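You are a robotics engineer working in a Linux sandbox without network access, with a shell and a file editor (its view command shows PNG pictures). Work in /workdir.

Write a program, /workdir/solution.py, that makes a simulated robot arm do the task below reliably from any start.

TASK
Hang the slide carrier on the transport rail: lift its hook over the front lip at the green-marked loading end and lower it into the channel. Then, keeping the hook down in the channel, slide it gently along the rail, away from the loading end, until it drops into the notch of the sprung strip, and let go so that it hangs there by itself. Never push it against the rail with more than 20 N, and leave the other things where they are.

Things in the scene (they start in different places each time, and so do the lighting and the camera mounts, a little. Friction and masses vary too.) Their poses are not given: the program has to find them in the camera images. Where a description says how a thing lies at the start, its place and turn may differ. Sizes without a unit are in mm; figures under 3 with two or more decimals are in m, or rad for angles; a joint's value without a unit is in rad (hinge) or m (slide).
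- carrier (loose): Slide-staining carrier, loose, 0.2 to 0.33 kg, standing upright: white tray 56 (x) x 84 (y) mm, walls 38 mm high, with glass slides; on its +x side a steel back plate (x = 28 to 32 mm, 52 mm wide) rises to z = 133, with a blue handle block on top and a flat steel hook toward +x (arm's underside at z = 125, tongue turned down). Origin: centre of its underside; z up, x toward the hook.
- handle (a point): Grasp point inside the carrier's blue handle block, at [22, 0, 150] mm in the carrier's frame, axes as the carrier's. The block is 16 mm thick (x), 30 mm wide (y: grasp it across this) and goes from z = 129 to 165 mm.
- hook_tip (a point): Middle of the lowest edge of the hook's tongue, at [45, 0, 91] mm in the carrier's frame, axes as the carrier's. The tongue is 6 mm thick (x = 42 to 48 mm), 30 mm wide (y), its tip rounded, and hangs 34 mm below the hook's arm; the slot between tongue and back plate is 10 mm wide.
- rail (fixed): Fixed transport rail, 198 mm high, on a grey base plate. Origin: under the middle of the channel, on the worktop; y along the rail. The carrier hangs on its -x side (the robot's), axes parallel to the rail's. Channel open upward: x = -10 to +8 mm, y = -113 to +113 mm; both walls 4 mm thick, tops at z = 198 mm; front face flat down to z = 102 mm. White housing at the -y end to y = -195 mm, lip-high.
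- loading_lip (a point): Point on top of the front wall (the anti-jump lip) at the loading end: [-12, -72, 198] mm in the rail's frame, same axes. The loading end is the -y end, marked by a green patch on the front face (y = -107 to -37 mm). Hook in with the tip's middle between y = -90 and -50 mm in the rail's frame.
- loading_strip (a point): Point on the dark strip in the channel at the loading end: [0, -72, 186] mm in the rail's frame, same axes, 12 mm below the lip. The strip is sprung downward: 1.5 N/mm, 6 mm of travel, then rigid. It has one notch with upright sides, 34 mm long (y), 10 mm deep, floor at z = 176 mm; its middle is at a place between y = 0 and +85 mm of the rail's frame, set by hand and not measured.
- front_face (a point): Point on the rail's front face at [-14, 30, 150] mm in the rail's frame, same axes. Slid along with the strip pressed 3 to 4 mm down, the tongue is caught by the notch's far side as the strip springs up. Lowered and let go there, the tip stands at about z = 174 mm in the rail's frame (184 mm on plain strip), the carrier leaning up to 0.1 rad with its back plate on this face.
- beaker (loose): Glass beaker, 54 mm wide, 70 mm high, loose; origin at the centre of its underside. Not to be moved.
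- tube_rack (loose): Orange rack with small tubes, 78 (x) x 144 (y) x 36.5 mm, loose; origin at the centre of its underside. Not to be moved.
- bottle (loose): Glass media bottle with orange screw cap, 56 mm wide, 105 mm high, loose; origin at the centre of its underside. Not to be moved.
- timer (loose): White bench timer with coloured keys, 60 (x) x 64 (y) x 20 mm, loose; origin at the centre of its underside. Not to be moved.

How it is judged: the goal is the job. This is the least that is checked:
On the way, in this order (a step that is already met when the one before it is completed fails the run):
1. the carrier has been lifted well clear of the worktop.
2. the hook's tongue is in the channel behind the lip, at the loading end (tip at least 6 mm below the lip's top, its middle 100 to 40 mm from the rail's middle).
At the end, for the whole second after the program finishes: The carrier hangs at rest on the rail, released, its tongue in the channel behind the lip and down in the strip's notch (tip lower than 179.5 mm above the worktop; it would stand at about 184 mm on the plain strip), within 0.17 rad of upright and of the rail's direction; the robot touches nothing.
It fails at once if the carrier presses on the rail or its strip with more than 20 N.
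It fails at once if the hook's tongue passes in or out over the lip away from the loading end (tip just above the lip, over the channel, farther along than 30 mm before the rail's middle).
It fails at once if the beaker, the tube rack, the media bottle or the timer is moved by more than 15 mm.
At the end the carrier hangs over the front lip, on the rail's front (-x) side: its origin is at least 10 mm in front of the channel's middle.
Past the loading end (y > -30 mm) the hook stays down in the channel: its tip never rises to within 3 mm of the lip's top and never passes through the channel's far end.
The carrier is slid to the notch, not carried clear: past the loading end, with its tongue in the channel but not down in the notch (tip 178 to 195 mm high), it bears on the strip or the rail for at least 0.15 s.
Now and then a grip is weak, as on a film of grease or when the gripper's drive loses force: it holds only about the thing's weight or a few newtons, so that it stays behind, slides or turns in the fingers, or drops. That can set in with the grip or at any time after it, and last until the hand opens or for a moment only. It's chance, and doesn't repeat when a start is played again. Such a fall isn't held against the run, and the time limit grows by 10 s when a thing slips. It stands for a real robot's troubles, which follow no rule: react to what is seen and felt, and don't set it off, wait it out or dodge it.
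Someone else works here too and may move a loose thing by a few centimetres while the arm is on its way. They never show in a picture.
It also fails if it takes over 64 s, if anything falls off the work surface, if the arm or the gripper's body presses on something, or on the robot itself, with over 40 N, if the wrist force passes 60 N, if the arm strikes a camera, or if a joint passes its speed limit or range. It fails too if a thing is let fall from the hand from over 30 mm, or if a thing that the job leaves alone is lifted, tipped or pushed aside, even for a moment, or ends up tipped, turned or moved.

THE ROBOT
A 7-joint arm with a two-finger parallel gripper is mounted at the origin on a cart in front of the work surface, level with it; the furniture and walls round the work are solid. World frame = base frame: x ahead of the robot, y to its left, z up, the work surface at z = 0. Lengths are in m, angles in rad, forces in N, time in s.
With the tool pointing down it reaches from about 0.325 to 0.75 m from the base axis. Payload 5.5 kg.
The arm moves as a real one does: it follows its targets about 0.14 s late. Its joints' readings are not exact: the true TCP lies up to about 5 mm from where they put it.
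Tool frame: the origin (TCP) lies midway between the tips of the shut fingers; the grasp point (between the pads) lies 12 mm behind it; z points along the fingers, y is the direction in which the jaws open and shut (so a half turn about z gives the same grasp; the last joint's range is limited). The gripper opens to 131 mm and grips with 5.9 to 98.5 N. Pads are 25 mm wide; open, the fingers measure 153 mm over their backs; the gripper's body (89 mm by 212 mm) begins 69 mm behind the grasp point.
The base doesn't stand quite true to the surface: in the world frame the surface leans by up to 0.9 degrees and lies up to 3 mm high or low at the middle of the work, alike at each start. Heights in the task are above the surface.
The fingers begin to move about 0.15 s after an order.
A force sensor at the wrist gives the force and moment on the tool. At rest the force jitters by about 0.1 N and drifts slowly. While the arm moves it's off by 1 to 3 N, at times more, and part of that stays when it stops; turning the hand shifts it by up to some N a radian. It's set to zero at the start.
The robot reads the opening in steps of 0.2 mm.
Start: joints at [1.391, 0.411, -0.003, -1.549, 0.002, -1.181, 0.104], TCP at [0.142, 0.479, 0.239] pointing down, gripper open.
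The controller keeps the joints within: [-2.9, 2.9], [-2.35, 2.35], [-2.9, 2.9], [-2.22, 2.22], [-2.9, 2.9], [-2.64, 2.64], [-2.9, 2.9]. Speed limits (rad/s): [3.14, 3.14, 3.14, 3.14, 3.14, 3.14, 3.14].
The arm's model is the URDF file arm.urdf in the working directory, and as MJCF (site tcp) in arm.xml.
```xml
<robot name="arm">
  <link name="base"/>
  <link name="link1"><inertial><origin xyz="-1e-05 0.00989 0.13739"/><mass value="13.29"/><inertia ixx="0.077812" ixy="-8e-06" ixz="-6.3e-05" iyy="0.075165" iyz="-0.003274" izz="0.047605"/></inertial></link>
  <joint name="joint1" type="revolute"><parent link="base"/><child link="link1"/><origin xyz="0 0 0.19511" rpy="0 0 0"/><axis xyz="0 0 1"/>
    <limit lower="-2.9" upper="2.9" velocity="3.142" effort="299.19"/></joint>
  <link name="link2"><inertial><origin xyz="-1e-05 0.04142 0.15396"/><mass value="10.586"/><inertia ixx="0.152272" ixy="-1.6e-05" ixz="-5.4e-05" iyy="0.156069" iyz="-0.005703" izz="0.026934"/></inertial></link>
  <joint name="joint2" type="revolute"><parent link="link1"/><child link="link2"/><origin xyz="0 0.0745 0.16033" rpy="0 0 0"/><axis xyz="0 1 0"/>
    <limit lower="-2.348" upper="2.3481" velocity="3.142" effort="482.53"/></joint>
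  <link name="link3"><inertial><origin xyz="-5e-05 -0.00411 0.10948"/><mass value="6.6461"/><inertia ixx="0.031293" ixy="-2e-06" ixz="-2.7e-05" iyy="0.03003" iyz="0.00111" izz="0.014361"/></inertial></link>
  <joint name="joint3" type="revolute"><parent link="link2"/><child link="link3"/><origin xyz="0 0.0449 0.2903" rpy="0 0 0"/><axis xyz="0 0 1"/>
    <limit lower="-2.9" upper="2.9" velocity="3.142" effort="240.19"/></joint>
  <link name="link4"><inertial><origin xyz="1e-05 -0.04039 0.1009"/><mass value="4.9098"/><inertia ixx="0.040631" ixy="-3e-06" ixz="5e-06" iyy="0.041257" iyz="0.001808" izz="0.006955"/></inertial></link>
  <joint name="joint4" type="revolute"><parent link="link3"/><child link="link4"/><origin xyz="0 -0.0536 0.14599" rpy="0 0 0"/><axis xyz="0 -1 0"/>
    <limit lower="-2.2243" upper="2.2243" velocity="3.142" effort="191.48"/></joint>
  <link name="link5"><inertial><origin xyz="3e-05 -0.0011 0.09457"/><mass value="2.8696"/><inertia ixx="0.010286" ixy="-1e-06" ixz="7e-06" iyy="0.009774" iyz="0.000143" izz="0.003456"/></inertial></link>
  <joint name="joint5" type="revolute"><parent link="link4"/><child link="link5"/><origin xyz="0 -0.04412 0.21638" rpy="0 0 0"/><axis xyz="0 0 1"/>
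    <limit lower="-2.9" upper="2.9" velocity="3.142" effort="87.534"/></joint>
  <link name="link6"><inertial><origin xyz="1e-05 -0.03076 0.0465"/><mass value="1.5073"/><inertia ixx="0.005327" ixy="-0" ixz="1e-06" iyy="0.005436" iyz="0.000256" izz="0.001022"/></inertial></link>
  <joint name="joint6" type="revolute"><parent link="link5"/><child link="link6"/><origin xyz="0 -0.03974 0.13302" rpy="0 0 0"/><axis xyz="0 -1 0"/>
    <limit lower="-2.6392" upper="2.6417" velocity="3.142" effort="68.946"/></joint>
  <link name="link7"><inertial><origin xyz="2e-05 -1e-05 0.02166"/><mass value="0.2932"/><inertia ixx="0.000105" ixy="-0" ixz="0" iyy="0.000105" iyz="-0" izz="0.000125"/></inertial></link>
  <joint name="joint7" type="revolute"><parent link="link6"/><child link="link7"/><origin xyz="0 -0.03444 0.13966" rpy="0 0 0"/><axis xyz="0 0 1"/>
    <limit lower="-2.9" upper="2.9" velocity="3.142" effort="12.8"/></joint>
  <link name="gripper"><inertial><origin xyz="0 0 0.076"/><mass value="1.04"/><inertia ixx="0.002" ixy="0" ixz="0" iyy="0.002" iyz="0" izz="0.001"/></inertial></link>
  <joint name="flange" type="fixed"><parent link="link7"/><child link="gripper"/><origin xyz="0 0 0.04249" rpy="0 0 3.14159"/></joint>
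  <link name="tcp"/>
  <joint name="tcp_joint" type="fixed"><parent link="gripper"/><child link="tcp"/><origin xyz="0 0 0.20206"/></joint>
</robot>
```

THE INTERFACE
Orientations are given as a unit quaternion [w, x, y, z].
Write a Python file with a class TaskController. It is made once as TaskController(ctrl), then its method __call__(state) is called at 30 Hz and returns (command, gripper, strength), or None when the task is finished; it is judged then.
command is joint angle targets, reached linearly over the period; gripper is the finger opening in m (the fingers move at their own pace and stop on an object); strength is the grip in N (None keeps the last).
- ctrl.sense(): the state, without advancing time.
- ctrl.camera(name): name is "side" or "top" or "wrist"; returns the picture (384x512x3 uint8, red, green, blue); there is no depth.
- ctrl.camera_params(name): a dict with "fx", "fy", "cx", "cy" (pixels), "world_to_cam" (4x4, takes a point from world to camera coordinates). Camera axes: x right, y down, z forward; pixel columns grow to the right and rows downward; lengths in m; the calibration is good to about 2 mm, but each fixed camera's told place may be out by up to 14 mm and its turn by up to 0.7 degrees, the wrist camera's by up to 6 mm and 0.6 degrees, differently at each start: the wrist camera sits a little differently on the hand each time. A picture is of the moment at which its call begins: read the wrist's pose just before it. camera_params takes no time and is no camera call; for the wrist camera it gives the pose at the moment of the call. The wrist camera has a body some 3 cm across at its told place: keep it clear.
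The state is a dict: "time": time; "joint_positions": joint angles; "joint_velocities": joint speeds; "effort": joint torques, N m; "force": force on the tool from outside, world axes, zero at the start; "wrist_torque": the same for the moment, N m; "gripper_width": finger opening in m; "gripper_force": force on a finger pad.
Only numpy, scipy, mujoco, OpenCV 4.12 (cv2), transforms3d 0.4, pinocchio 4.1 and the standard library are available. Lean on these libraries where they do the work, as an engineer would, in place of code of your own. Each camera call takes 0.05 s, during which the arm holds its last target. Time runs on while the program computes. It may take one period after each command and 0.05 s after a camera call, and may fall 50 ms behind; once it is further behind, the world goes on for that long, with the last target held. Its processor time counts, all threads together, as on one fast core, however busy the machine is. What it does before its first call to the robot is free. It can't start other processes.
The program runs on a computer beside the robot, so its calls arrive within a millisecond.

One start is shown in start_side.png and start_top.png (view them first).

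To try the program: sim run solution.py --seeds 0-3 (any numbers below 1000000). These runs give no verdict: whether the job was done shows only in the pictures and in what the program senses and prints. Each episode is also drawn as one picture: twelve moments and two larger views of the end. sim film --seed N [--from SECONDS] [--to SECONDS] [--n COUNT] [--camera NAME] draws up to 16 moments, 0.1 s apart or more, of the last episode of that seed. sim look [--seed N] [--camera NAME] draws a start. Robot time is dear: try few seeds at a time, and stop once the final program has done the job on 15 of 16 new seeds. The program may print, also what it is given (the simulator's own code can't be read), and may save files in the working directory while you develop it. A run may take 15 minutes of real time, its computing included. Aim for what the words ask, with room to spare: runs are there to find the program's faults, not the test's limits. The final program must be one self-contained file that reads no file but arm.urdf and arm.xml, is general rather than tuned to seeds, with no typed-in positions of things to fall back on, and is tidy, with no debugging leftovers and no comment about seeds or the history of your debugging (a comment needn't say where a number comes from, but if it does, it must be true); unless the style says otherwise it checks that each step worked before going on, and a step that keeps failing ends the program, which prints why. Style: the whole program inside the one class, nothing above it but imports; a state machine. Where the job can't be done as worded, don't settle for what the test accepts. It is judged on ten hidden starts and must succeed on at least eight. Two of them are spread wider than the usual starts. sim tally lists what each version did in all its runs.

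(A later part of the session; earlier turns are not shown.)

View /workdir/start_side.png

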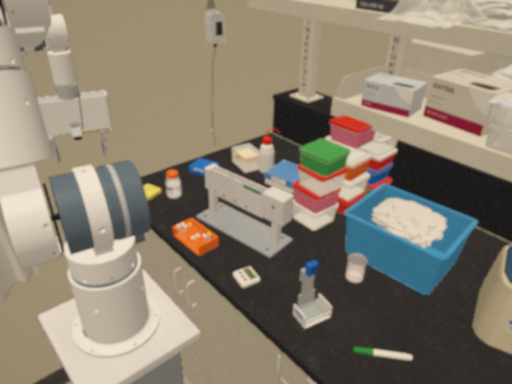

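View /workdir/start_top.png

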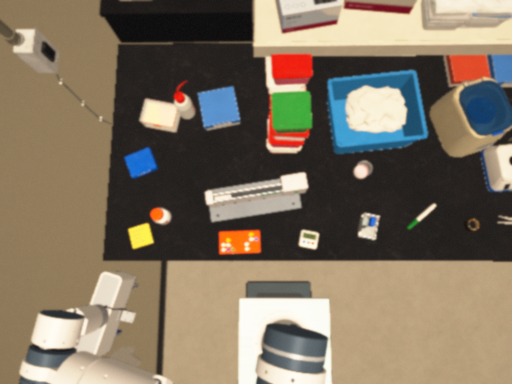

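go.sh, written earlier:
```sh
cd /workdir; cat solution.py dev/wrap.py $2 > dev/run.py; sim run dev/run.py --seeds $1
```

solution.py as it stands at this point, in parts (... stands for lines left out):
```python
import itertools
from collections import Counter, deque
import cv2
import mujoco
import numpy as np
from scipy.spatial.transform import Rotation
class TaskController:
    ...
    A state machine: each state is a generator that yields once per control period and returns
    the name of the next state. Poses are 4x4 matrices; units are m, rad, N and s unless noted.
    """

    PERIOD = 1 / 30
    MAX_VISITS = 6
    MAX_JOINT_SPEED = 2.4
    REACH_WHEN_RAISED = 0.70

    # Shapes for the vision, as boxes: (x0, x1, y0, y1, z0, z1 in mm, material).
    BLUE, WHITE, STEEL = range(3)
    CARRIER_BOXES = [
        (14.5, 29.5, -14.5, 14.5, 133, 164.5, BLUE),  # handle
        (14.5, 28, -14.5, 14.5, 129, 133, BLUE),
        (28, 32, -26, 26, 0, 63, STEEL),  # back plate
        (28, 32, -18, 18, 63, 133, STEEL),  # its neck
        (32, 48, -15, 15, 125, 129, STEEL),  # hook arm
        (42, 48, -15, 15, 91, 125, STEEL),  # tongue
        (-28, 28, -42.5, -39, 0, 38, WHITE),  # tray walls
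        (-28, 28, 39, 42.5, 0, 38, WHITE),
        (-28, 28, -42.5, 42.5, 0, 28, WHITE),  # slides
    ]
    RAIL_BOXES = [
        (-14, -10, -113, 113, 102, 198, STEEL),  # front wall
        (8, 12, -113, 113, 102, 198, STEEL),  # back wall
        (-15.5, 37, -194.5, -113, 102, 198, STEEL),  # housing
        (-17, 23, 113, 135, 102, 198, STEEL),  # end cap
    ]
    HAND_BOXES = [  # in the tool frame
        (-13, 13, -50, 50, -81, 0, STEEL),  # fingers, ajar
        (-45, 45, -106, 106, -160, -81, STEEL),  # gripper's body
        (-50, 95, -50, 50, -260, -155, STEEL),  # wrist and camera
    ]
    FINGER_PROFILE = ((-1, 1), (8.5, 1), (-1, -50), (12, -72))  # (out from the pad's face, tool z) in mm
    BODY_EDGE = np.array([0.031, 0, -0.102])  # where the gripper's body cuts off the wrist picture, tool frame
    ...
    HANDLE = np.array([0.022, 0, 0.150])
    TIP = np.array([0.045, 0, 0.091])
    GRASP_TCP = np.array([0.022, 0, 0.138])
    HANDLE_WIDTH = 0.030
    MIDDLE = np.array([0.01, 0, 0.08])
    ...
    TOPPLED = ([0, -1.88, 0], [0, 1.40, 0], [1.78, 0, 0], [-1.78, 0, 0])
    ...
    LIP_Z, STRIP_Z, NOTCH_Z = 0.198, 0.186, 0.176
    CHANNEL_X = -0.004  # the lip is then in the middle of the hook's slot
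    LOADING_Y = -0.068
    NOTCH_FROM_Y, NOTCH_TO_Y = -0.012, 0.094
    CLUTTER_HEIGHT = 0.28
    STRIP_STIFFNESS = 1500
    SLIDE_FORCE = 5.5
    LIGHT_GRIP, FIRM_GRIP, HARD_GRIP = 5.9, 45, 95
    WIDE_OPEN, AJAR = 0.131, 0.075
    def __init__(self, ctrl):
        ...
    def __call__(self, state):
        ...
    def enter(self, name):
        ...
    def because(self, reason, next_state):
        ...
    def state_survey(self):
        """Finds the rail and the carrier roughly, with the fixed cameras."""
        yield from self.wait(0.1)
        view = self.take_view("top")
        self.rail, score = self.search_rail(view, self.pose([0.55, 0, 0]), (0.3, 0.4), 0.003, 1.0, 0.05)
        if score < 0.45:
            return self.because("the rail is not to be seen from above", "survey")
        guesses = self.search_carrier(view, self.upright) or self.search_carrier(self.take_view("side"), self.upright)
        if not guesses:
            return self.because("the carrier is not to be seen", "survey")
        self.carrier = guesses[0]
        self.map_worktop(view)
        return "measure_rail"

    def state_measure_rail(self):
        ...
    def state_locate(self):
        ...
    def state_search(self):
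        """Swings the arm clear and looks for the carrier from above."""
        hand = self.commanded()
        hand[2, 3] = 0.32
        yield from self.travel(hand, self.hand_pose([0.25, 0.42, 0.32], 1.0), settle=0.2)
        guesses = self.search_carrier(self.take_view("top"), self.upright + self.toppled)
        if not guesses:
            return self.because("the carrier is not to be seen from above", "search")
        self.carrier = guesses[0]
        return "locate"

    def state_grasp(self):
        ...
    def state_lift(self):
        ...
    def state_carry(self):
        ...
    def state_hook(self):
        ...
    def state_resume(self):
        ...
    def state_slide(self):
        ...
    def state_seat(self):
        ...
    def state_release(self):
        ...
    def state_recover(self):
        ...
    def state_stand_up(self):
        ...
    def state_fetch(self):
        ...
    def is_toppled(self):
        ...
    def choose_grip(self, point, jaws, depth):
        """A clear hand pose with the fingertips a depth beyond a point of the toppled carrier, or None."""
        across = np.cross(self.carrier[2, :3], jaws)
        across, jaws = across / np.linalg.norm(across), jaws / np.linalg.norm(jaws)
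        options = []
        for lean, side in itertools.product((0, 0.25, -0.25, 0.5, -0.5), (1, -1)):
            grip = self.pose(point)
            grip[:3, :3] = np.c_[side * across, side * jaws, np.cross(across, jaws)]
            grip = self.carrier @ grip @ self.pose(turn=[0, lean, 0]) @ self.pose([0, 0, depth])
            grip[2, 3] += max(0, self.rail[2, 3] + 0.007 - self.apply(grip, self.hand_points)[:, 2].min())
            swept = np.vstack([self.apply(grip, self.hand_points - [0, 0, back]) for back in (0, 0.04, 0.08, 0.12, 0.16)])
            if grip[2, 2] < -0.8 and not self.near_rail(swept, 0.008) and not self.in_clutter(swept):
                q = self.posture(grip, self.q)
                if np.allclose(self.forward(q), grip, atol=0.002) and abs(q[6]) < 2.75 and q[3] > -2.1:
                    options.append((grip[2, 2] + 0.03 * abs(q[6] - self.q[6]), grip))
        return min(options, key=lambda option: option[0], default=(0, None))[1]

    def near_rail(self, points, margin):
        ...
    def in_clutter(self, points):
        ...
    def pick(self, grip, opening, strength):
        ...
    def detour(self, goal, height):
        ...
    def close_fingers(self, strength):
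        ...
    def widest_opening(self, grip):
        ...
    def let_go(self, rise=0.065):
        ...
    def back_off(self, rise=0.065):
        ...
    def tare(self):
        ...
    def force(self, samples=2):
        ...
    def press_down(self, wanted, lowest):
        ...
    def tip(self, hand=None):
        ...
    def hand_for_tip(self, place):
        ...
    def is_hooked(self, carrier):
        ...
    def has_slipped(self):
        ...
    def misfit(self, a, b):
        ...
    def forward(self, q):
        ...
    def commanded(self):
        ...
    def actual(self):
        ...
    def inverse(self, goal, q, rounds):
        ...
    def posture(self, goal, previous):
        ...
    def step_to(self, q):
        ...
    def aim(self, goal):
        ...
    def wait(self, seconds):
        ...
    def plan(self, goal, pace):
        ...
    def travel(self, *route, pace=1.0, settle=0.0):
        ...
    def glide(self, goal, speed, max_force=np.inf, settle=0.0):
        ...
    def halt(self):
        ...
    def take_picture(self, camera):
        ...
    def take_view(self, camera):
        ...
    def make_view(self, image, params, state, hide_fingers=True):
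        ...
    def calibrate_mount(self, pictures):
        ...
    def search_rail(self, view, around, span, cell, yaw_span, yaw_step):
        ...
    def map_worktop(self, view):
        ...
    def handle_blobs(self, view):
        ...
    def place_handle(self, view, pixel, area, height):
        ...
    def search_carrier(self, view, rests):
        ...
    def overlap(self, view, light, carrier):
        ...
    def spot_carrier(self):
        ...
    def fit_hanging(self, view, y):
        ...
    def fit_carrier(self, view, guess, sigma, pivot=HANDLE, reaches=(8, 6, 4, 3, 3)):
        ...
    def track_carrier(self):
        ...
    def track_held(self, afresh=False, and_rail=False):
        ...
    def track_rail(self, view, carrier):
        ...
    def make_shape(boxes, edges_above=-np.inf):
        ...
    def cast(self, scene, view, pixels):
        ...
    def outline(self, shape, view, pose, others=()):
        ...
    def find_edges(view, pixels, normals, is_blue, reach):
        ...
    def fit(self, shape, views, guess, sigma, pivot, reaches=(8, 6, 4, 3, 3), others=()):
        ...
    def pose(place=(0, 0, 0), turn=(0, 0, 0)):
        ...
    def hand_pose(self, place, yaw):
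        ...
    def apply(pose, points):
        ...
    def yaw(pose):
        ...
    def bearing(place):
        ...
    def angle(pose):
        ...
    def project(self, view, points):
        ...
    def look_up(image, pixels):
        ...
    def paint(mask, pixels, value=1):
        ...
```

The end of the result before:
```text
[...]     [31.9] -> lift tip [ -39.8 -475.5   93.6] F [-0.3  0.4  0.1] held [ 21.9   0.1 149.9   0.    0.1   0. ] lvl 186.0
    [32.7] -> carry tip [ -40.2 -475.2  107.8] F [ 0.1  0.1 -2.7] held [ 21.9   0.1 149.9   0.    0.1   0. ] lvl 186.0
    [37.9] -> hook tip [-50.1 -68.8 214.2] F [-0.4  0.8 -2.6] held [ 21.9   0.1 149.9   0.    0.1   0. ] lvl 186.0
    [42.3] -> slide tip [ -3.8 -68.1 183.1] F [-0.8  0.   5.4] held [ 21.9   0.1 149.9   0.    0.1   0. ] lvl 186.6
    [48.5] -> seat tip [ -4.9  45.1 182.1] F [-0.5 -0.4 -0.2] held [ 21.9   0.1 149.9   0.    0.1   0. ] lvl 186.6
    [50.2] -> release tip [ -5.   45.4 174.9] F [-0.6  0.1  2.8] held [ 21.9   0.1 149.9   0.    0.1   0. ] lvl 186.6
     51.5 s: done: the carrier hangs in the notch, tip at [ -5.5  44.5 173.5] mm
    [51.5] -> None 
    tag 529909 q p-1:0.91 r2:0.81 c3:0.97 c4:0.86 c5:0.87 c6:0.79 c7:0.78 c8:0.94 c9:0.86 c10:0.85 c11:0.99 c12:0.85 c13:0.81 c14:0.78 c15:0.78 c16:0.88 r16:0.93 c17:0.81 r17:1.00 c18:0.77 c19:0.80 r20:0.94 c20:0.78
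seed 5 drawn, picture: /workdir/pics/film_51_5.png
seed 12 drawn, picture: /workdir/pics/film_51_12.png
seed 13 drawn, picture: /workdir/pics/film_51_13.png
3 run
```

```bash
cd /workdir; dev/py "
for tag,idx in ((532970,(9,)),(535692,(9,))):
  L,V,F=load(tag);s.rail=L[-1][5];s.sensed=L[0][0]
  v=s.make_view(*V[0][:3]);s.carrier=s.search_carrier(v,s.upright)[0];s.map_worktop(v)
  for i in idx:
    v=mk(V,i);s.take_view=lambda n:v;s.q=V[i][2]['joint_positions'];ok=s.spot_carrier();print(tag,i,ok,sh(np.linalg.inv(s.rail)@s.carrier))
    T=TaskController
    s.near_rail=lambda p,m:(print('rail',T.near_rail(s,p,m),T.near_rail(s,p,0),end=' '),T.near_rail(s,p,m))[1]
    s.in_clutter=lambda p:(print('clut',T.in_clutter(s,p),end=' '),T.in_clutter(s,p))[1]
    s.posture=lambda g,q:(print(T.posture(s,g,q)),T.posture(s,g,q))[1]
    up=s.carrier[2,:3];s.choose_grip([-0.007, 0.02 * up[1], 0.019], np.array([0, 0, 1]), 0);print();del s.near_rail
L,V,F=load(534031);t=max((np.linalg.norm(l[0]['force']),l[0]['time']) for l in L)[1]
for st,q,n,f,tip,_ in L[::2]:
  if abs(st['time']-t)<.5: print(round(st['time'],1),n,sh(s.forward(st['joint_positions'])),st['force'],round(st['gripper_width']*1000,1),round(st['gripper_force'],1))
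sheet(534031,[8,9,10],crop=(0,300,0,512),S=1)
"
```

View /workdir/m.png

```text
532970 9 True [-85.71 -15.95  36.7  -94.57  -8.5  -16.02]
rail True True rail True True rail True True rail False False clut False [ 0.8   0.62 -0.24 -2.18 -0.37 -0.24  1.1 ]
rail False False clut False [ 0.8   0.62 -0.24 -2.18 -0.37 -0.24 -2.04]
rail True True rail True True rail False False clut False [ 1.24  0.9  -0.58 -2.18  0.35  0.06  0.68]
rail False False clut False [ 1.24  0.9  -0.58 -2.18  0.35  0.06 -2.46]
rail True True 
535692 9 True [ -91.24 -173.01   47.98  -98.4    -7.57  -13.6 ]
rail True False rail True False rail True True rail False False clut False [ 0.2   0.57 -0.13 -2.18 -0.65 -0.29  1.08]
rail False False clut False [ 0.2   0.57 -0.13 -2.18 -0.65 -0.29 -2.06]
rail True True rail True True rail False False clut False [ 0.68  0.85 -0.55 -2.18  0.21  0.11  0.49]
rail False False clut False [ 0.68  0.85 -0.55 -2.18  0.21  0.11 -2.65]
rail True True 
23.1 stand_up [ 330.92   31.63   44.55 -180.     14.32  -46.91] [-0.08  0.23  0.45] 55.0 0.0
23.2 stand_up [ 330.7    31.87   43.28 -180.     14.32  -46.91] [-0.23  0.22  0.43] 55.0 0.0
23.3 stand_up [ 330.48   32.1    42.02 -180.     14.32  -46.91] [0.05 0.24 0.56] 55.0 0.0
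23.3 stand_up [ 330.26   32.34   40.76 -180.     14.32  -46.91] [ 0.16 -0.01  0.53] 55.0 0.0
23.4 stand_up [ 330.04   32.58   39.5  -180.     14.32  -46.91] [0.03 0.3  0.32] 55.0 0.0
23.5 stand_up [ 329.81   32.81   38.24 -180.     14.32  -46.91] [0.13 0.12 0.35] 55.0 0.0
23.5 stand_up [ 329.81   32.88   37.37 -179.98   14.31  -46.88] [-0.21 -0.76 14.15] 55.0 6.9
23.6 stand_up [ 329.83   32.89   37.03 -179.97   14.31  -46.85] [-0.7  -2.44 25.49] 55.0 12.7
23.7 stand_up [ 329.83   32.87   37.03 -179.97   14.31  -46.83] [-0.7  -2.38 23.29] 55.0 11.4
23.7 stand_up [ 329.83   32.87   37.02 -179.96   14.31  -46.82] [-0.66 -2.19 23.85] 55.0 11.8
23.8 stand_up [ 329.83   32.88   37.02 -179.96   14.31  -46.82] [-0.74 -2.21 23.67] 55.0 11.7
23.9 stand_up [ 329.81   32.88   37.04 -179.97   14.32  -46.83] [-0.03 -2.35 22.6 ] 55.0 11.1
23.9 stand_up [ 329.76   32.9    37.11 -179.99   14.34  -46.84] [ 1.87 -2.56 20.26] 55.0 10.0
24.0 stand_up [ 329.72   32.91   37.19 -179.99   14.35  -46.85] [ 2.81 -3.1  17.03] 55.0 8.4
24.1 stand_up [ 329.69   32.94   37.31 -179.99   14.34  -46.85] [ 2.92 -3.1  13.34] 55.0 6.5
```

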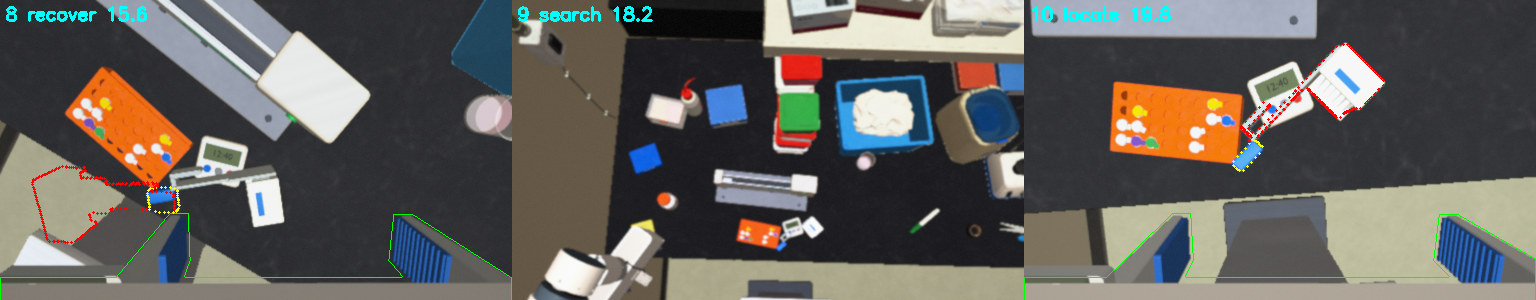

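```bash
cd /workdir; python3 - <<'E'
s=open('solution.py').read()
def rep(a,b):
    global s
    assert s.count(a)==1,(a,s.count(a));s=s.replace(a,b)
rep("(0, 0.25, -0.25, 0.5, -0.5), (1, -1)","np.linspace(-0.48, 0.48, 9), (1, -1)")
rep("abs(q[6]) < 2.75 and q[3] > -2.1:","abs(q[6]) < 2.75 and q[5] < -0.2:")
rep("self.pose([0.55, 0, 0]), (0.3, 0.4), 0.003","self.pose(self.WORK_MIDDLE), (0.3, 0.5), 0.003")
rep("self.hand_pose([0.25, 0.42, 0.32], 1.0), settle=0.2)","self.hand_pose(self.OUT_OF_SIGHT, 1.0), settle=0.2)")
rep("        hand[2, 3] = 0.32\n","        hand[2, 3] = self.OUT_OF_SIGHT[2]\n")
rep("    REACH_WHEN_RAISED = 0.70\n","""    REACH_WHEN_RAISED = 0.70
    WORK_MIDDLE = (0.55, 0, 0)  # middle of the arm's reach, round which the rail is searched for
    OUT_OF_SIGHT = (0.25, 0.42, 0.32)  # where the hand leaves the overhead camera's view free
""")
open('solution.py','w').write(s)
E
cat solution.py | sed -n 1,520p; awk 'length>120{print FNR": "length}' solution.py
```

```bash
cd /workdir; cat > dev/weak.py <<'E'
Logged = TaskController
class TaskController(Logged):
    t0=None;over=False
    def __init__(s,c):
        super().__init__(c);s.entry_x+=-.0075 if s.tag%2 else .006
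    def hack(s,r):
        if r is None or s.over: return r
        t=s.sensed['time']
        if s.t0 is None and s.name=='slide' and s.tip()[1]>(-.04 if s.tag%2 else -.002): s.t0=t;print('FAULT at',s.tip()*1000)
        if s.t0 is not None:
            if r[1]>.04: s.over=True
            elif s.tag%2: return r[0],r[1],5.9
            elif t<s.t0+.35: return r[0],.033,r[2]
        return r
E
bash dev/go.sh 9,6 dev/weak.py; bash dev/go.sh 14 dev/weak.py
```

```text
import itertools
from collections import Counter, deque

import cv2
import mujoco
import numpy as np
from scipy.spatial.transform import Rotation


class TaskController:
    """Hangs the slide carrier on the transport rail and slides it into the notch.

    A state machine: each state is a generator that yields once per control period and returns
    the name of the next state. Poses are 4x4 matrices; units are m, rad, N and s unless noted.
    """

    PERIOD = 1 / 30
    MAX_VISITS = 6
    MAX_JOINT_SPEED = 2.4
    REACH_WHEN_RAISED = 0.70
    WORK_MIDDLE = (0.55, 0, 0)  # middle of the arm's reach, round which the rail is searched for
    OUT_OF_SIGHT = (0.25, 0.42, 0.32)  # where the hand leaves the overhead camera's view free

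    # Shapes for the vision, as boxes: (x0, x1, y0, y1, z0, z1 in mm, material).
    BLUE, WHITE, STEEL = range(3)
    CARRIER_BOXES = [
        (14.5, 29.5, -14.5, 14.5, 133, 164.5, BLUE),  # handle
        (14.5, 28, -14.5, 14.5, 129, 133, BLUE),
        (28, 32, -26, 26, 0, 63, STEEL),  # back plate
        (28, 32, -18, 18, 63, 133, STEEL),  # its neck
        (32, 48, -15, 15, 125, 129, STEEL),  # hook arm
        (42, 48, -15, 15, 91, 125, STEEL),  # tongue
        (-28, 28, -42.5, -39, 0, 38, WHITE),  # tray walls
        (-28, 28, 39, 42.5, 0, 38, WHITE),
        (-28, 28, -42.5, 42.5, 0, 28, WHITE),  # slides
    ]
    RAIL_BOXES = [
        (-14, -10, -113, 113, 102, 198, STEEL),  # front wall
        (8, 12, -113, 113, 102, 198, STEEL),  # back wall
        (-15.5, 37, -194.5, -113, 102, 198, STEEL),  # housing
        (-17, 23, 113, 135, 102, 198, STEEL),  # end cap
    ]
    HAND_BOXES = [  # in the tool frame
        (-13, 13, -50, 50, -81, 0, STEEL),  # fingers, ajar
        (-45, 45, -106, 106, -160, -81, STEEL),  # gripper's body
        (-50, 95, -50, 50, -260, -155, STEEL),  # wrist and camera
    ]
    FINGER_PROFILE = ((-1, 1), (8.5, 1), (-1, -50), (12, -72))  # (out from the pad's face, tool z) in mm
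    BODY_EDGE = np.array([0.031, 0, -0.102])  # where the gripper's body cuts off the wrist picture, tool frame

    # Points in the carrier's frame.
    HANDLE = np.array([0.022, 0, 0.150])
    TIP = np.array([0.045, 0, 0.091])
    GRASP_TCP = np.array([0.022, 0, 0.138])
    HANDLE_WIDTH = 0.030
    MIDDLE = np.array([0.01, 0, 0.08])

    # Turns that lay the carrier on its back, its hook and its two sides.
    TOPPLED = ([0, -1.88, 0], [0, 1.40, 0], [1.78, 0, 0], [-1.78, 0, 0])

    # Places of the hook's tip in the rail's frame.
    LIP_Z, STRIP_Z, NOTCH_Z = 0.198, 0.186, 0.176
    CHANNEL_X = -0.004  # the lip is then in the middle of the hook's slot
    LOADING_Y = -0.068
    NOTCH_FROM_Y, NOTCH_TO_Y = -0.012, 0.094

    CLUTTER_HEIGHT = 0.28
    STRIP_STIFFNESS = 1500
    SLIDE_FORCE = 5.5
    LIGHT_GRIP, FIRM_GRIP, HARD_GRIP = 5.9, 45, 95
    WIDE_OPEN, AJAR = 0.131, 0.075

    def __init__(self, ctrl):
        cv2.setNumThreads(1)
        self.arm = mujoco.MjModel.from_xml_path("arm.xml")
        self.arm_data = mujoco.MjData(self.arm)
        self.q_low, self.q_high = self.arm.jnt_range.T + [[0.04], [-0.04]]
        self.q_high[3] = -0.2  # keeps the elbow up and bent
        self.carrier_shape = self.make_shape(self.CARRIER_BOXES)
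        self.rail_shape = self.make_shape(self.RAIL_BOXES, edges_above=self.LIP_Z - 0.001)
        self.hand_points = self.make_shape(self.HAND_BOXES)["points"]
        self.grasp_pose = self.hand_pose(self.GRASP_TCP, 0)
        self.upright = [np.eye(4)]
        self.toppled = [self.pose(turn=turn) for turn in self.TOPPLED]
        for rest in self.toppled:
            rest[2, 3] = -self.apply(rest, self.carrier_shape["corners"])[..., 2].min()

        self.ctrl = ctrl
        self.sensed = ctrl.sense()
        self.q = np.array(self.sensed["joint_positions"])
        self.opening, self.strength = self.WIDE_OPEN, self.FIRM_GRIP
        self.forces = deque(maxlen=6)
        self.force_zero = np.zeros(3)

        self.mount = np.eye(4)  # the true hand in the frame that the wrist camera's calibration assumes
        self.rail = None  # in the world
        self.carrier = None  # in the world, when last seen let go
        self.held = None  # the carrier in the tool frame, None while the hand is empty
        self.held_at_first = None
        self.open_place = None  # a free spot on the worktop
        self.clutter = None  # the overhead view and a mask of the bulky things in it
        self.entry_x = self.CHANNEL_X
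        self.strip_level = self.STRIP_Z  # tip height at which the unloaded strip was felt
        self.notch_felt = False

        self.visits = Counter()
        self.steps = None
        self.enter("survey")

    def __call__(self, state):
        self.sensed = state
        self.forces.append(np.array(state["force"]))
        if self.held is not None:
            if state["gripper_width"] < self.HANDLE_WIDTH - 0.008:
                self.enter(self.because("the carrier has left the fingers", "recover"))
            elif state["gripper_force"] < 0.7 * self.FIRM_GRIP and self.strength == self.FIRM_GRIP:
                self.strength = self.because("the grip feels weak; squeezing harder", self.HARD_GRIP)
        while self.steps is not None:
            try:
                next(self.steps)
                return self.q.copy(), self.opening, self.strength
            except StopIteration as finished:
                self.enter(finished.value)
        return None

    def enter(self, name):
        """Starts the named state; None ends the program."""
        self.visits[name] += 1
        if name is not None and self.visits[name] > self.MAX_VISITS:
            name = self.because(f"giving up: '{name}' was tried {self.MAX_VISITS} times", None)
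        self.steps = None if name is None else getattr(self, "state_" + name)()

    def because(self, reason, next_state):
        print(f"{self.sensed['time']:5.1f} s: {reason}")
        return next_state

    # ------------------------------------------------------------------ states

    def state_survey(self):
        """Finds the rail and the carrier roughly, with the fixed cameras."""
        yield from self.wait(0.1)
        view = self.take_view("top")
        self.rail, score = self.search_rail(view, self.pose(self.WORK_MIDDLE), (0.3, 0.5), 0.003, 1.0, 0.05)
        if score < 0.45:
            return self.because("the rail is not to be seen from above", "survey")
        guesses = self.search_carrier(view, self.upright) or self.search_carrier(self.take_view("side"), self.upright)
        if not guesses:
            return self.because("the carrier is not to be seen", "survey")
        self.carrier = guesses[0]
        self.map_worktop(view)
        return "measure_rail"

    def state_measure_rail(self):
        """Calibrates the wrist camera on the finger pads and measures the rail from two places."""
        pictures = [self.take_picture("wrist")]
        for place in ([-0.05, -0.005, 0.32], [-0.05, -0.06, 0.26]):
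            yield from self.travel(self.rail @ self.hand_pose(place, 0), settle=0.3)
            pictures.append(self.take_picture("wrist"))
        if not self.calibrate_mount(pictures):
            return self.because("the finger pads are not where the wrist camera should see them", "measure_rail")
        views = [self.make_view(*picture) for picture in pictures[1:]]
        self.rail, _ = self.search_rail(views[0], self.rail, (0.05, 0.05), 0.001, 0.1, 0.02)
        self.rail, quality = self.fit(self.rail_shape, views, self.rail, [0.01, 0.01, 0.005, 0.008, 0.001, 0.05],
                                      [0, 0, self.LIP_Z])
        if quality < 0.6:
            return self.because("the rail's outline does not match the pictures", "measure_rail")
        return "locate"

    def state_locate(self):
        """Looks at the carrier from just above its handle or, if it lies, from the robot's side of it."""
        self.opening = self.WIDE_OPEN
        if self.is_toppled():
            x, y, _ = self.apply(self.carrier, self.MIDDLE)
            viewpoint = self.hand_pose([x, y, 0.26], self.bearing([x, y])) @ self.pose([-0.08, 0, 0], [0, 0.15, 0])
        else:
            x, y, z = self.apply(self.carrier, self.HANDLE)
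            viewpoint = self.hand_pose([x, y, max(z + 0.07, 0.24)], self.yaw(self.carrier))
        yield from self.travel(viewpoint, settle=0.3)
        if not self.spot_carrier():
            return self.because("the carrier is not under the hand", "search")
        return "stand_up" if self.is_toppled() else "grasp"

    def state_search(self):
        """Swings the arm clear and looks for the carrier from above."""
        hand = self.commanded()
        hand[2, 3] = self.OUT_OF_SIGHT[2]
        yield from self.travel(hand, self.hand_pose(self.OUT_OF_SIGHT, 1.0), settle=0.2)
        guesses = self.search_carrier(self.take_view("top"), self.upright + self.toppled)
        if not guesses:
            return self.because("the carrier is not to be seen from above", "search")
        self.carrier = guesses[0]
        return "locate"

    def state_grasp(self):
        """Closes in on the handle, looking again at each stop, and grips it."""
        self.opening = self.widest_opening(self.carrier @ self.grasp_pose)
        yield from self.travel(self.carrier @ self.pose([0, 0, 0.045]) @ self.grasp_pose, settle=0.25)
        expected = self.carrier
        if not self.spot_carrier() or self.is_toppled():
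            return self.because("the carrier no longer stands under the hand", "locate")
        if self.misfit(expected, self.carrier) > 0.012:
            return self.because("the carrier is not where it was", "grasp")
        self.tare()
        clear = yield from self.glide(self.carrier @ self.grasp_pose, 0.06, max_force=10, settle=0.3)
        if clear:
            expected = self.carrier
            clear = self.track_carrier() and self.misfit(expected, self.carrier) < 0.008
        if not clear:
            yield from self.back_off()
            return self.because("the handle is not between the fingers", "locate")
        if self.misfit(self.actual() @ np.linalg.inv(self.grasp_pose), self.carrier) > 0.0015:
            yield from self.glide(self.carrier @ self.grasp_pose, 0.02, settle=0.2)
        yield from self.close_fingers(self.FIRM_GRIP)
        self.held = np.linalg.inv(self.grasp_pose)
        if abs(self.sensed["gripper_width"] - self.HANDLE_WIDTH) > 0.004 or not self.track_held(afresh=True):
            return self.because("the grip missed the handle", "recover")
        self.held_at_first = self.held
        return "resume" if self.is_hooked(self.carrier) else "lift"

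    def state_lift(self):
        """Lifts the carrier, checking just off the worktop that it comes along."""
        start = self.commanded()
        yield from self.glide(self.pose([0, 0, 0.015]) @ start, 0.05, settle=0.2)
        if not self.track_held() or self.has_slipped():
            self.tare()
            yield from self.glide(start, 0.015, max_force=3)
            return self.because("the carrier slips in the fingers; gripping anew", "recover")
        return "carry"

    def state_carry(self):
        """Takes the carrier round the rail's housing to a place in front of the loading end."""
        height = self.LIP_Z + 0.016
        raised = self.commanded()
        raised[2, 3] += height - self.tip()[2]
        raised[:2, 3] *= min(1, self.REACH_WHEN_RAISED / np.hypot(*raised[:2, 3]))
        yield from self.glide(raised, 0.15)
        if self.in_clutter(np.array([[raised[0, 3] + 0.07, raised[1, 3], 0.13]])):
            yield from self.glide(self.pose([-0.04, 0, 0]) @ raised, 0.1)  # room for the tray to swing round
        route = [self.hand_for_tip([-0.05, self.LOADING_Y, height])]
        swept = [self.apply(self.forward(q) @ self.held, self.carrier_shape["corners"]) for q in self.plan(route[0], 1)]
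        if self.near_rail(swept, 0.022) and self.tip()[1] < -0.2:
            route.insert(0, self.hand_for_tip([-0.06, -0.255, height]))
        yield from self.travel(*route, pace=0.55, settle=0.3)
        return "hook"

    def state_hook(self):
        """Passes the tongue over the lip at the loading end and lowers it onto the strip."""
        if not self.track_held(and_rail=True):
            yield from self.wait(0.4)
            return self.because("cannot make out the carrier in the hand", "hook")
        x, y = self.entry_x, self.LOADING_Y
        self.tare()
        clear = yield from self.glide(self.hand_for_tip([x, y, self.LIP_Z + 0.011]), 0.045, max_force=5, settle=0.3)
        if not clear:
            self.entry_x -= 0.002
        elif self.track_held(and_rail=True):
            yield from self.glide(self.hand_for_tip([x, y, self.LIP_Z + 0.004]), 0.025, settle=0.3)
            self.tare()
            level = yield from self.press_down(self.SLIDE_FORCE, self.STRIP_Z - 0.010)
            if self.track_held() and self.is_hooked(self.actual() @ self.held):
                if level is None or self.has_slipped():
                    return self.because("the carrier slipped; gripping anew", "release")
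                self.strip_level = level
                return "slide"
            self.entry_x += 0.002  # the tongue has come down on the lip or in front of it
        yield from self.glide(self.pose([0, 0, self.LIP_Z + 0.016 - self.tip()[2]]) @ self.commanded(), 0.04)
        yield from self.glide(self.hand_for_tip([-0.03, y, self.LIP_Z + 0.016]), 0.05, settle=0.3)
        return self.because("the tongue did not go into the channel", "hook")

    def state_resume(self):
        """Straightens a carrier that was gripped while hanging and presses it onto the strip again."""
        _, y, z = self.tip()
        yield from self.glide(self.hand_for_tip([self.CHANNEL_X, y, z + 0.004]), 0.015, max_force=10, settle=0.4)
        self.tare()
        level = yield from self.press_down(self.SLIDE_FORCE, self.NOTCH_Z - 0.008)
        self.notch_felt = level is not None and level < self.strip_level - 0.005
        return "release" if level is None or self.notch_felt else "slide"

    def state_slide(self):
        """Slides along the rail under force control until the strip springs up or the notch catches."""
        start = self.commanded()
        start_tip = self.tip(start)
        shift = np.zeros(3)
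        speed = 0
        while True:
            y = start_tip[1] + shift[1]
            if y > self.NOTCH_TO_Y:
                yield from self.wait(0.3)
                return self.because("reached the rail's end without feeling the notch", "seat")
            if self.has_slipped():
                yield from self.halt()
                return self.because("the carrier slipped; gripping anew", "release")
            side, along, up = self.force()
            sprung = y > self.NOTCH_FROM_Y and self.force(3)[2] < 0.35 * self.SLIDE_FORCE
            if sprung or along < -7.5:
                yield from self.halt()
                return "seat"
            speed += np.clip((0.028 if y < self.NOTCH_FROM_Y - 0.005 else 0.015) - speed, -0.002, 0.002)
            yielding = np.sign(side) * max(abs(side) - 1.0, 0) * 0.0008
            pressing = (up - self.SLIDE_FORCE) * 0.0006
            shift += self.PERIOD * np.array([yielding, speed, pressing])
            shift[[0, 2]] = np.clip(shift[[0, 2]], [-0.005, -0.006], [0.005, 0.004])
            self.aim(self.pose(self.rail[:3, :3] @ shift) @ start)
            yield

    def state_seat(self):
        """Eases off the notch's far side and lowers the tongue to the notch's floor."""
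        yield from self.wait(0.25)
        for _ in range(3):
            if self.force(3)[1] > -2:
                break
            yield from self.glide(self.pose(-0.001 * self.rail[:3, 1]) @ self.commanded(), 0.01, settle=0.2)
        level = yield from self.press_down(3.0, self.NOTCH_Z - 0.008)
        if level is None or not self.track_held() or self.has_slipped():
            return "release"
        self.notch_felt = level < self.strip_level - 0.005
        if self.notch_felt:
            return "release"
        if self.tip()[1] > self.NOTCH_TO_Y - 0.003:
            return self.because("giving up: no notch was felt along the whole strip", None)
        yield from self.press_down(self.SLIDE_FORCE, self.STRIP_Z - 0.010)
        return self.because("that was not the notch", "slide")

    def state_release(self):
        """Lets go and checks by eye where the carrier hangs."""
        self.carrier = self.actual() @ self.held
        yield from self.let_go()
        if not self.spot_carrier() or not self.is_hooked(self.carrier):
            return self.because("the carrier is not on the rail", "locate")
        tip = self.apply(np.linalg.inv(self.rail) @ self.carrier, self.TIP)
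        if tip[1] > self.NOTCH_FROM_Y and tip[2] < (0.1795 if self.notch_felt else 0.177):
            return self.because(f"done: the carrier hangs in the notch, tip at {np.round(1000 * tip, 1)} mm", None)
        return self.because(f"the carrier is not in the notch, tip at {np.round(1000 * tip, 1)} mm", "grasp")

    def state_recover(self):
        """Opens the hand after a failed grip and goes to look where the carrier is now."""
        self.carrier, self.held = self.actual() @ self.held, None
        yield from self.halt()
        yield from self.let_go()
        if not self.spot_carrier():
            return self.because("the carrier is not under the hand", "search")
        return "locate" if self.is_toppled() else "grasp"

    def state_stand_up(self):
        """Lifts a toppled carrier by its handle in a light grip, so that it swings upright, and sets it down."""
        grip = self.choose_grip(self.HANDLE, np.cross(self.carrier[2, :3], [0, 0, 1]), 0.012)
        if grip is None:
            return self.because("the toppled carrier's handle is out of reach", "fetch")
        if not (yield from self.pick(grip, 0.055, self.LIGHT_GRIP)):
            return self.because("missed the toppled carrier's handle", "locate")
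        yield from self.glide(self.hand_pose([*grip[:2, 3], 0.21], self.yaw(grip)), 0.15, max_force=20)
        yaw = self.yaw(grip) + self.bearing(self.open_place) - self.bearing(grip[:2, 3])
        yield from self.travel(*self.detour(self.hand_pose([*self.open_place, 0.168], yaw), 0.37), pace=0.9, settle=0.4)
        self.tare()
        yield from self.glide(self.hand_pose([*self.open_place, 0.12], yaw), 0.018, max_force=2, settle=0.2)
        yield from self.let_go(rise=0.1)
        self.carrier = self.pose([*self.open_place, 0], [0, 0, yaw])
        self.spot_carrier()
        return "locate"

    def state_fetch(self):
        """Takes a carrier that has toppled close to the rail by its tray and lays it in the open."""
        up = self.carrier[2, :3]
        grip = self.choose_grip([-0.007, 0.02 * up[1], 0.019], np.array([0, 0, 1]), 0)
        if grip is None or up[0] > 0.7:  # lying on its back, the plate covers the tray
            return self.because("giving up: the carrier has toppled where the hand cannot get at it", None)
        if not (yield from self.pick(grip, self.AJAR, self.FIRM_GRIP)):
            return self.because("missed the toppled carrier's tray", "locate")
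        corners = self.apply(np.linalg.inv(self.rail) @ self.carrier, self.carrier_shape["corners"])
        pull = np.clip(corners[..., 0].max() + 0.025, 0, 0.1)
        if pull > 0:
            yield from self.glide(self.pose([0, 0, 0.012] - pull * self.rail[:3, 0]) @ grip, 0.06, max_force=10)
        shift = self.pose([*(self.open_place - self.apply(self.carrier, self.MIDDLE)[:2]), 0])
        yield from self.travel(*self.detour(self.pose([0, 0, 0.008]) @ shift @ grip, grip[2, 3] + 0.22), settle=0.3)
        self.tare()
        yield from self.glide(self.pose([0, 0, -0.016]) @ shift @ grip, 0.01, max_force=2)
        yield from self.let_go(rise=0.1)
        self.carrier = shift @ self.carrier
        return "stand_up" if self.spot_carrier() and self.is_toppled() else "locate"

    # ------------------------------------------------------------------ handling a toppled carrier

    def is_toppled(self):
        return self.carrier[2, 2] < 0.7

    def choose_grip(self, point, jaws, depth):
        """A clear hand pose with the fingertips a depth beyond a point of the toppled carrier, or None."""
        across = np.cross(self.carrier[2, :3], jaws)
        across, jaws = across / np.linalg.norm(across), jaws / np.linalg.norm(jaws)
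        options = []
        for lean, side in itertools.product(np.linspace(-0.48, 0.48, 9), (1, -1)):
            grip = self.pose(point)
            grip[:3, :3] = np.c_[side * across, side * jaws, np.cross(across, jaws)]
            grip = self.carrier @ grip @ self.pose(turn=[0, lean, 0]) @ self.pose([0, 0, depth])
            grip[2, 3] += max(0, self.rail[2, 3] + 0.007 - self.apply(grip, self.hand_points)[:, 2].min())
            swept = np.vstack([self.apply(grip, self.hand_points - [0, 0, back]) for back in (0, 0.04, 0.08, 0.12, 0.16)])
            if grip[2, 2] < -0.8 and not self.near_rail(swept, 0.008) and not self.in_clutter(swept):
                q = self.posture(grip, self.q)
                if np.allclose(self.forward(q), grip, atol=0.002) and abs(q[6]) < 2.75 and q[5] < -0.2:
                    options.append((grip[2, 2] + 0.03 * abs(q[6] - self.q[6]), grip))
        return min(options, key=lambda option: option[0], default=(0, None))[1]

    def near_rail(self, points, margin):
        """Whether any of the points is within a margin of the space that the rail stands in."""
        points = self.apply(np.linalg.inv(self.rail), points)
        low, high = self.rail_shape["low"].min(0) - [0, 0, 1], self.rail_shape["high"].max(0)
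        return ((points > low - margin) & (points < high + margin)).all(-1).any()

    def in_clutter(self, points):
        """Whether any of the points may be inside one of the bulky things seen from above."""
        view, clutter = self.clutter
        return self.look_up(clutter, self.project(view, points[points[:, 2] < self.CLUTTER_HEIGHT])).any()

    def pick(self, grip, opening, strength):
        """Goes to a grip along the fingers and closes them; returns whether they hold something."""
        self.opening = opening
        height = max(grip[2, 3] + 0.05, min(self.commanded()[2, 3], 0.22))
        yield from self.travel(grip @ self.pose([0, 0, (height - grip[2, 3]) / grip[2, 2]]))
        self.tare()
        clear = yield from self.glide(grip @ self.pose([0, 0, -0.028]), 0.2, max_force=12)
        if clear:
            if not (yield from self.glide(grip, 0.02, max_force=5, settle=0.1)):
                yield from self.glide(self.pose([0, 0, 0.003]) @ self.commanded(), 0.02)
            yield from self.close_fingers(strength)
        if clear and self.sensed["gripper_width"] > 0.012:
            return True
        yield from self.let_go(rise=0.2)
        return False

    def detour(self, goal, height):
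        """A route to a hand pose that crosses at the given height, unless the way is short."""
        up, across = self.commanded(), goal.copy()
        if np.linalg.norm(goal[:2, 3] - up[:2, 3]) < 0.1:
            return [goal]
        up[2, 3] = across[2, 3] = height
        return [up, across, goal]

    # ------------------------------------------------------------------ hand and force

    def close_fingers(self, strength):
        self.opening, self.strength = 0.0, strength
        widths = deque(maxlen=5)
        yield from self.wait(0.25)
        for _ in range(75):
            widths.append(self.sensed["gripper_width"])
            if len(widths) == widths.maxlen and np.ptp(widths) < 0.0003:
                return
            yield

    def widest_opening(self, grip):
        """The most that the fingers may be open at a grip without coming near the rail or the clutter."""
        for opening in (0.11, self.AJAR):
            backs = list(itertools.product((-0.013, 0.013), np.array([-1, 1]) * (opening / 2 + 0.012), [0]))
            backs = self.apply(grip, backs)
            if not self.near_rail(backs, 0.01) and not self.in_clutter(backs):
                return opening
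        return 0.05

    def let_go(self, rise=0.065):
        self.held, self.opening = None, max(self.sensed["gripper_width"], self.HANDLE_WIDTH) + 0.03
        for _ in range(45):
            if self.sensed["gripper_width"] > min(self.opening, self.WIDE_OPEN) - 0.006:
                break
            yield
        yield from self.back_off(rise)

    def back_off(self, rise=0.065):
        """Draws the hand back along its fingers and opens it wide."""
        yield from self.glide(self.commanded() @ self.pose([0, 0, -rise]), 0.2)
        self.opening = self.WIDE_OPEN
        yield from self.wait(0.4)

    def tare(self):
        self.force_zero = np.mean(list(self.forces)[-4:], axis=0)

    def force(self, samples=2):
        """The force on the tool since the last tare, in the rail's axes."""
        return (np.mean(list(self.forces)[-samples:], axis=0) - self.force_zero) @ self.rail[:3, :3]

    def press_down(self, wanted, lowest):
        """Lowers the tip until it bears with the wanted force; returns the unloaded support's height, if any."""
        hand = self.commanded()
        steady = 0
        for _ in range(150):
            side, _, up = self.force()
            steady = steady + 1 if abs(up - wanted) < 0.8 else 0
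            if steady >= 5:
                return self.tip()[2] + self.force(4)[2] / self.STRIP_STIFFNESS
            if self.tip()[2] < lowest:
                break
            velocity = [np.sign(side) * max(abs(side) - 1.5, 0) * 0.001, 0, np.clip((up - wanted) * 0.0022, -0.012, 0.012)]
            hand[:3, 3] += self.PERIOD * self.rail[:3, :3] @ velocity
            self.aim(hand)
            yield
        return None

    def tip(self, hand=None):
        """The held carrier's hook tip in the rail's frame."""
        hand = self.actual() if hand is None else hand
        return self.apply(np.linalg.inv(self.rail) @ hand @ self.held, self.TIP)

    def hand_for_tip(self, place):
        """The hand pose that holds the carrier square to the rail with its tip at a place in the rail's frame."""
        return self.rail @ self.pose(place - self.TIP) @ np.linalg.inv(self.held)

    def is_hooked(self, carrier):
        x, y, z = self.apply(np.linalg.inv(self.rail) @ carrier, self.TIP)
        return -0.011 < x < 0.009 and abs(y) < 0.113 and 0.16 < z < self.LIP_Z - 0.005

    def has_slipped(self):
        change = np.linalg.inv(self.held_at_first) @ self.held
        felt = self.strength == self.HARD_GRIP
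        return felt or self.misfit(self.held_at_first, self.held) > 0.004 or self.angle(change) > 0.05

    def misfit(self, a, b):
        """How far apart the handle is in two poses of the carrier."""
        return np.linalg.norm(self.apply(a, self.HANDLE) - self.apply(b, self.HANDLE))

    # ------------------------------------------------------------------ motion

396: 122
491: 123
696: 124
911: 121
```

```text
seed 9: ran (39.22 s, 0.05 s of it while the program computed)
  peaks (forces smoothed over 0.04 s; joint_speed as a share of its limit): {'wrist_N': 8.48, 'joint_speed': 0.44}; upsets: ['carrier was moved 22 mm at 4.7 s']
  printed:
    [0.0] -> survey 
    [0.1] -> measure_rail 
    [2.6] -> locate 
    [4.2] -> grasp 
      5.0 s: the carrier is not where it was
    [5.0] -> grasp 
    [7.7] -> lift tip [ -91.1 -477.2   94.5] F [-0.5 -0.2 -0. ] held [ 21.7  -0.1 150.5   0.   -0.    0. ] lvl 186.0
    [8.5] -> carry tip [ -91.6 -476.8  108.8] F [-0.3  0.1 -3.2] held [ 21.7  -0.1 150.5   0.   -0.    0. ] lvl 186.0
    [12.0] -> hook tip [-49.9 -68.2 214.1] F [ 0.1 -0.3 -3.3] held [ 21.7  -0.1 150.5   0.   -0.    0. ] lvl 186.0
     16.7 s: the tongue did not go into the channel
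    [16.7] -> hook tip [-29.8 -67.9 214.2] F [-0.  -0.2  0. ] held [ 21.7  -0.1 150.5   0.   -0.    0. ] lvl 186.0
    [20.9] -> slide tip [ -6.5 -67.9 183.3] F [-0.8 -0.3  5.3] held [ 21.7  -0.1 150.5   0.   -0.    0. ] lvl 186.7
    FAULT at [ -6.6 -39.7 183.2]
     22.4 s: the grip feels weak; squeezing harder
     22.4 s: the carrier slipped; gripping anew
    [22.4] -> release tip [ -7.2 -37.8 183. ] F [-1.2 -0.7  4.4] held [ 21.7  -0.1 150.5   0.   -0.    0. ] lvl 186.7
     23.7 s: the carrier is not in the notch, tip at [ -6.4 -36.9 181.6] mm
    [23.7] -> grasp 
    [26.6] -> resume tip [ -6.8 -37.3 181.9] F [-0.4  0.2  0.6] held [ 21.4  -0.2 150.6   0.   -0.3  -0. ] lvl 186.7
    [28.8] -> slide tip [ -3.2 -37.3 180.1] F [1.1 0.6 6.2] held [ 21.4  -0.2 150.6   0.   -0.3  -0. ] lvl 186.7
    [34.8] -> seat tip [ -4.5  58.7 179.8] F [0.1 0.4 0.2] held [ 21.4  -0.2 150.6   0.   -0.3  -0. ] lvl 186.7
    [36.5] -> release tip [ -4.4  58.8 172.2] F [-0.3  0.6  3. ] held [ 21.4  -0.2 150.6   0.   -0.3  -0. ] lvl 186.7
     37.9 s: done: the carrier hangs in the notch, tip at [ -6.1  58.2 170.5] mm
    [37.9] -> None 
    tag 542897 q p-1:0.67 r2:0.92 c3:0.96 c4:0.86 c5:0.86 c6:0.77 c7:0.81 c8:0.77 c9:0.82 r9:0.96 c10:0.78 r10:1.00 c11:0.78 c12:0.82 r12:0.99 c13:0.79 r13:1.00 c14:0.75 r15:0.96 c15:0.81 r16:0.95 c16:0.80 c17:0.83 c18:0.85 c19:0.83 r20:0.95 c20:0.76
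seed 6: ran (41.73 s)
  peaks (forces smoothed over 0.04 s; joint_speed as a share of its limit): {'wrist_N': 9.12, 'joint_speed': 0.68}
  printed:
    [0.0] -> survey 
    [0.1] -> measure_rail 
    [2.9] -> locate 
    [5.9] -> grasp 
    [8.8] -> lift tip [-143.8 -395.4   93.6] F [-0.2 -0.   0. ] held [ 22.4  -0.1 150.8   0.1   0.1  -0. ] lvl 186.0
    [9.6] -> carry tip [-144.6 -395.6  108. ] F [ 0.1  0.  -2.6] held [ 22.4  -0.1 150.8   0.1   0.1  -0. ] lvl 186.0
    [15.8] -> hook tip [-50.  -68.1 214. ] F [ 0.8 -0.4 -2.6] held [ 22.4  -0.1 150.8   0.1   0.1  -0. ] lvl 186.0
    [21.9] -> slide tip [ -7.6 -67.7 182.5] F [-0.1  0.4  5.2] held [ 22.4  -0.1 150.8   0.1   0.1  -0. ] lvl 185.9
    FAULT at [ -6.9 -39.9 182.4]
     23.3 s: the grip feels weak; squeezing harder
     23.4 s: the carrier slipped; gripping anew
    [23.4] -> release tip [ -7.4 -38.  182.2] F [-1.2 -0.5  4.2] held [ 22.4  -0.1 150.8   0.1   0.1  -0. ] lvl 185.9
     24.7 s: the carrier is not in the notch, tip at [ -6.8 -37.2 182.1] mm
    [24.7] -> grasp 
    [27.6] -> resume tip [ -6.6 -37.5 183.6] F [-0.1 -0.1  0.2] held [ 21.9  -0.2 151.    0.   -0.   -0. ] lvl 185.9
    [29.7] -> slide tip [ -3.3 -37.5 181.2] F [0.7 0.6 5.7] held [ 21.9  -0.2 151.    0.   -0.   -0. ] lvl 185.9
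    [37.3] -> seat tip [ -4.6  81.9 180.3] F [-0.   0.4  0.1] held [ 21.9  -0.2 151.    0.   -0.   -0. ] lvl 185.9
    [39.0] -> release tip [ -4.7  82.2 172.8] F [-0.4  0.4  2.9] held [ 21.9  -0.2 151.    0.   -0.   -0. ] lvl 185.9
     40.4 s: done: the carrier hangs in the notch, tip at [ -5.9  81.  173. ] mm
    [40.4] -> None 
    tag 519585 q p-1:0.78 r2:0.95 c3:0.99 c4:0.90 c5:0.91 c6:0.91 c7:0.91 c8:0.92 r8:0.90 c9:0.88 r9:1.00 c10:0.87 r11:0.97 c11:0.79 r12:0.97 c12:0.90 c13:0.86 c14:0.85 c15:0.94 r16:0.94 c16:0.79
seed 6 drawn, picture: /workdir/pics/film_53_6.png
seed 9 drawn, picture: /workdir/pics/film_53_9.png
2 run
seed 14: ran (33.48 s, 0.08 s of it while the program computed)
  peaks (forces smoothed over 0.04 s; joint_speed as a share of its limit): {'wrist_N': 13.1, 'joint_speed': 0.5}
  printed:
    [0.0] -> survey 
    [0.1] -> measure_rail 
    [3.1] -> locate 
    [4.4] -> grasp 
    [7.3] -> lift tip [-168.1 -293.2   92.4] F [-0.4  0.2 -0.1] held [ 21.5  -0.1 149.8   0.   -0.1   0. ] lvl 186.0
    [8.1] -> carry tip [-168.5 -292.7  106.7] F [-0.1  0.2 -2.2] held [ 21.5  -0.1 149.8   0.   -0.1   0. ] lvl 186.0
    [10.8] -> hook tip [-50.7 -70.  214.7] F [-0.2 -0.  -2.2] held [ 21.5  -0.1 149.8   0.   -0.1   0. ] lvl 186.0
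    [15.5] -> slide tip [ -1.3 -68.  183.3] F [-2.8 -0.   5.3] held [ 21.5  -0.1 149.8   0.   -0.1   0. ] lvl 186.7
    FAULT at [ -1.6  -1.9 181.2]
     18.9 s: the grip feels weak; squeezing harder
     18.9 s: the carrier slipped; gripping anew
    [18.9] -> release tip [  1.8   1.8 181.8] F [ 7.6 -1.2  0.7] held [ 21.5  -0.1 149.8   0.   -0.1   0. ] lvl 186.7
     20.1 s: the carrier is not in the notch, tip at [ -6.1   1.7 184.2] mm
    [20.1] -> grasp 
    [23.7] -> resume tip [ -7.1   1.  182.7] F [0.1 0.2 0. ] held [ 22.   -0.2 150.3   0.1  -0.1  -0. ] lvl 186.7
    [25.9] -> slide tip [ -3.2   0.8 179.9] F [0.8 0.3 5.8] held [ 22.   -0.2 150.3   0.1  -0.1  -0. ] lvl 186.7
    [29.4] -> seat tip [ -4.3  50.7 182. ] F [-0.   0.2  1.3] held [ 22.   -0.2 150.3   0.1  -0.1  -0. ] lvl 186.7
    [30.8] -> release tip [ -3.8  51.7 178.1] F [0.5 4.9 3.3] held [ 22.   -0.2 150.3   0.1  -0.1  -0. ] lvl 186.7
     32.1 s: done: the carrier hangs in the notch, tip at [ -5.3  52.4 173.9] mm
    [32.1] -> None 
    tag 543678 q p-1:0.64 r2:0.85 c3:0.94 c4:0.88 c5:0.88 c6:0.93 c7:0.92 c8:0.86 r8:0.84 c9:0.86 r9:0.98 c10:0.84 r11:0.95 c11:0.86 r12:0.93 c12:0.82 c13:0.87 c14:0.82 c15:0.82 r16:0.95 c16:0.89
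seed 14 drawn, picture: /workdir/pics/film_54_14.png
1 run
```

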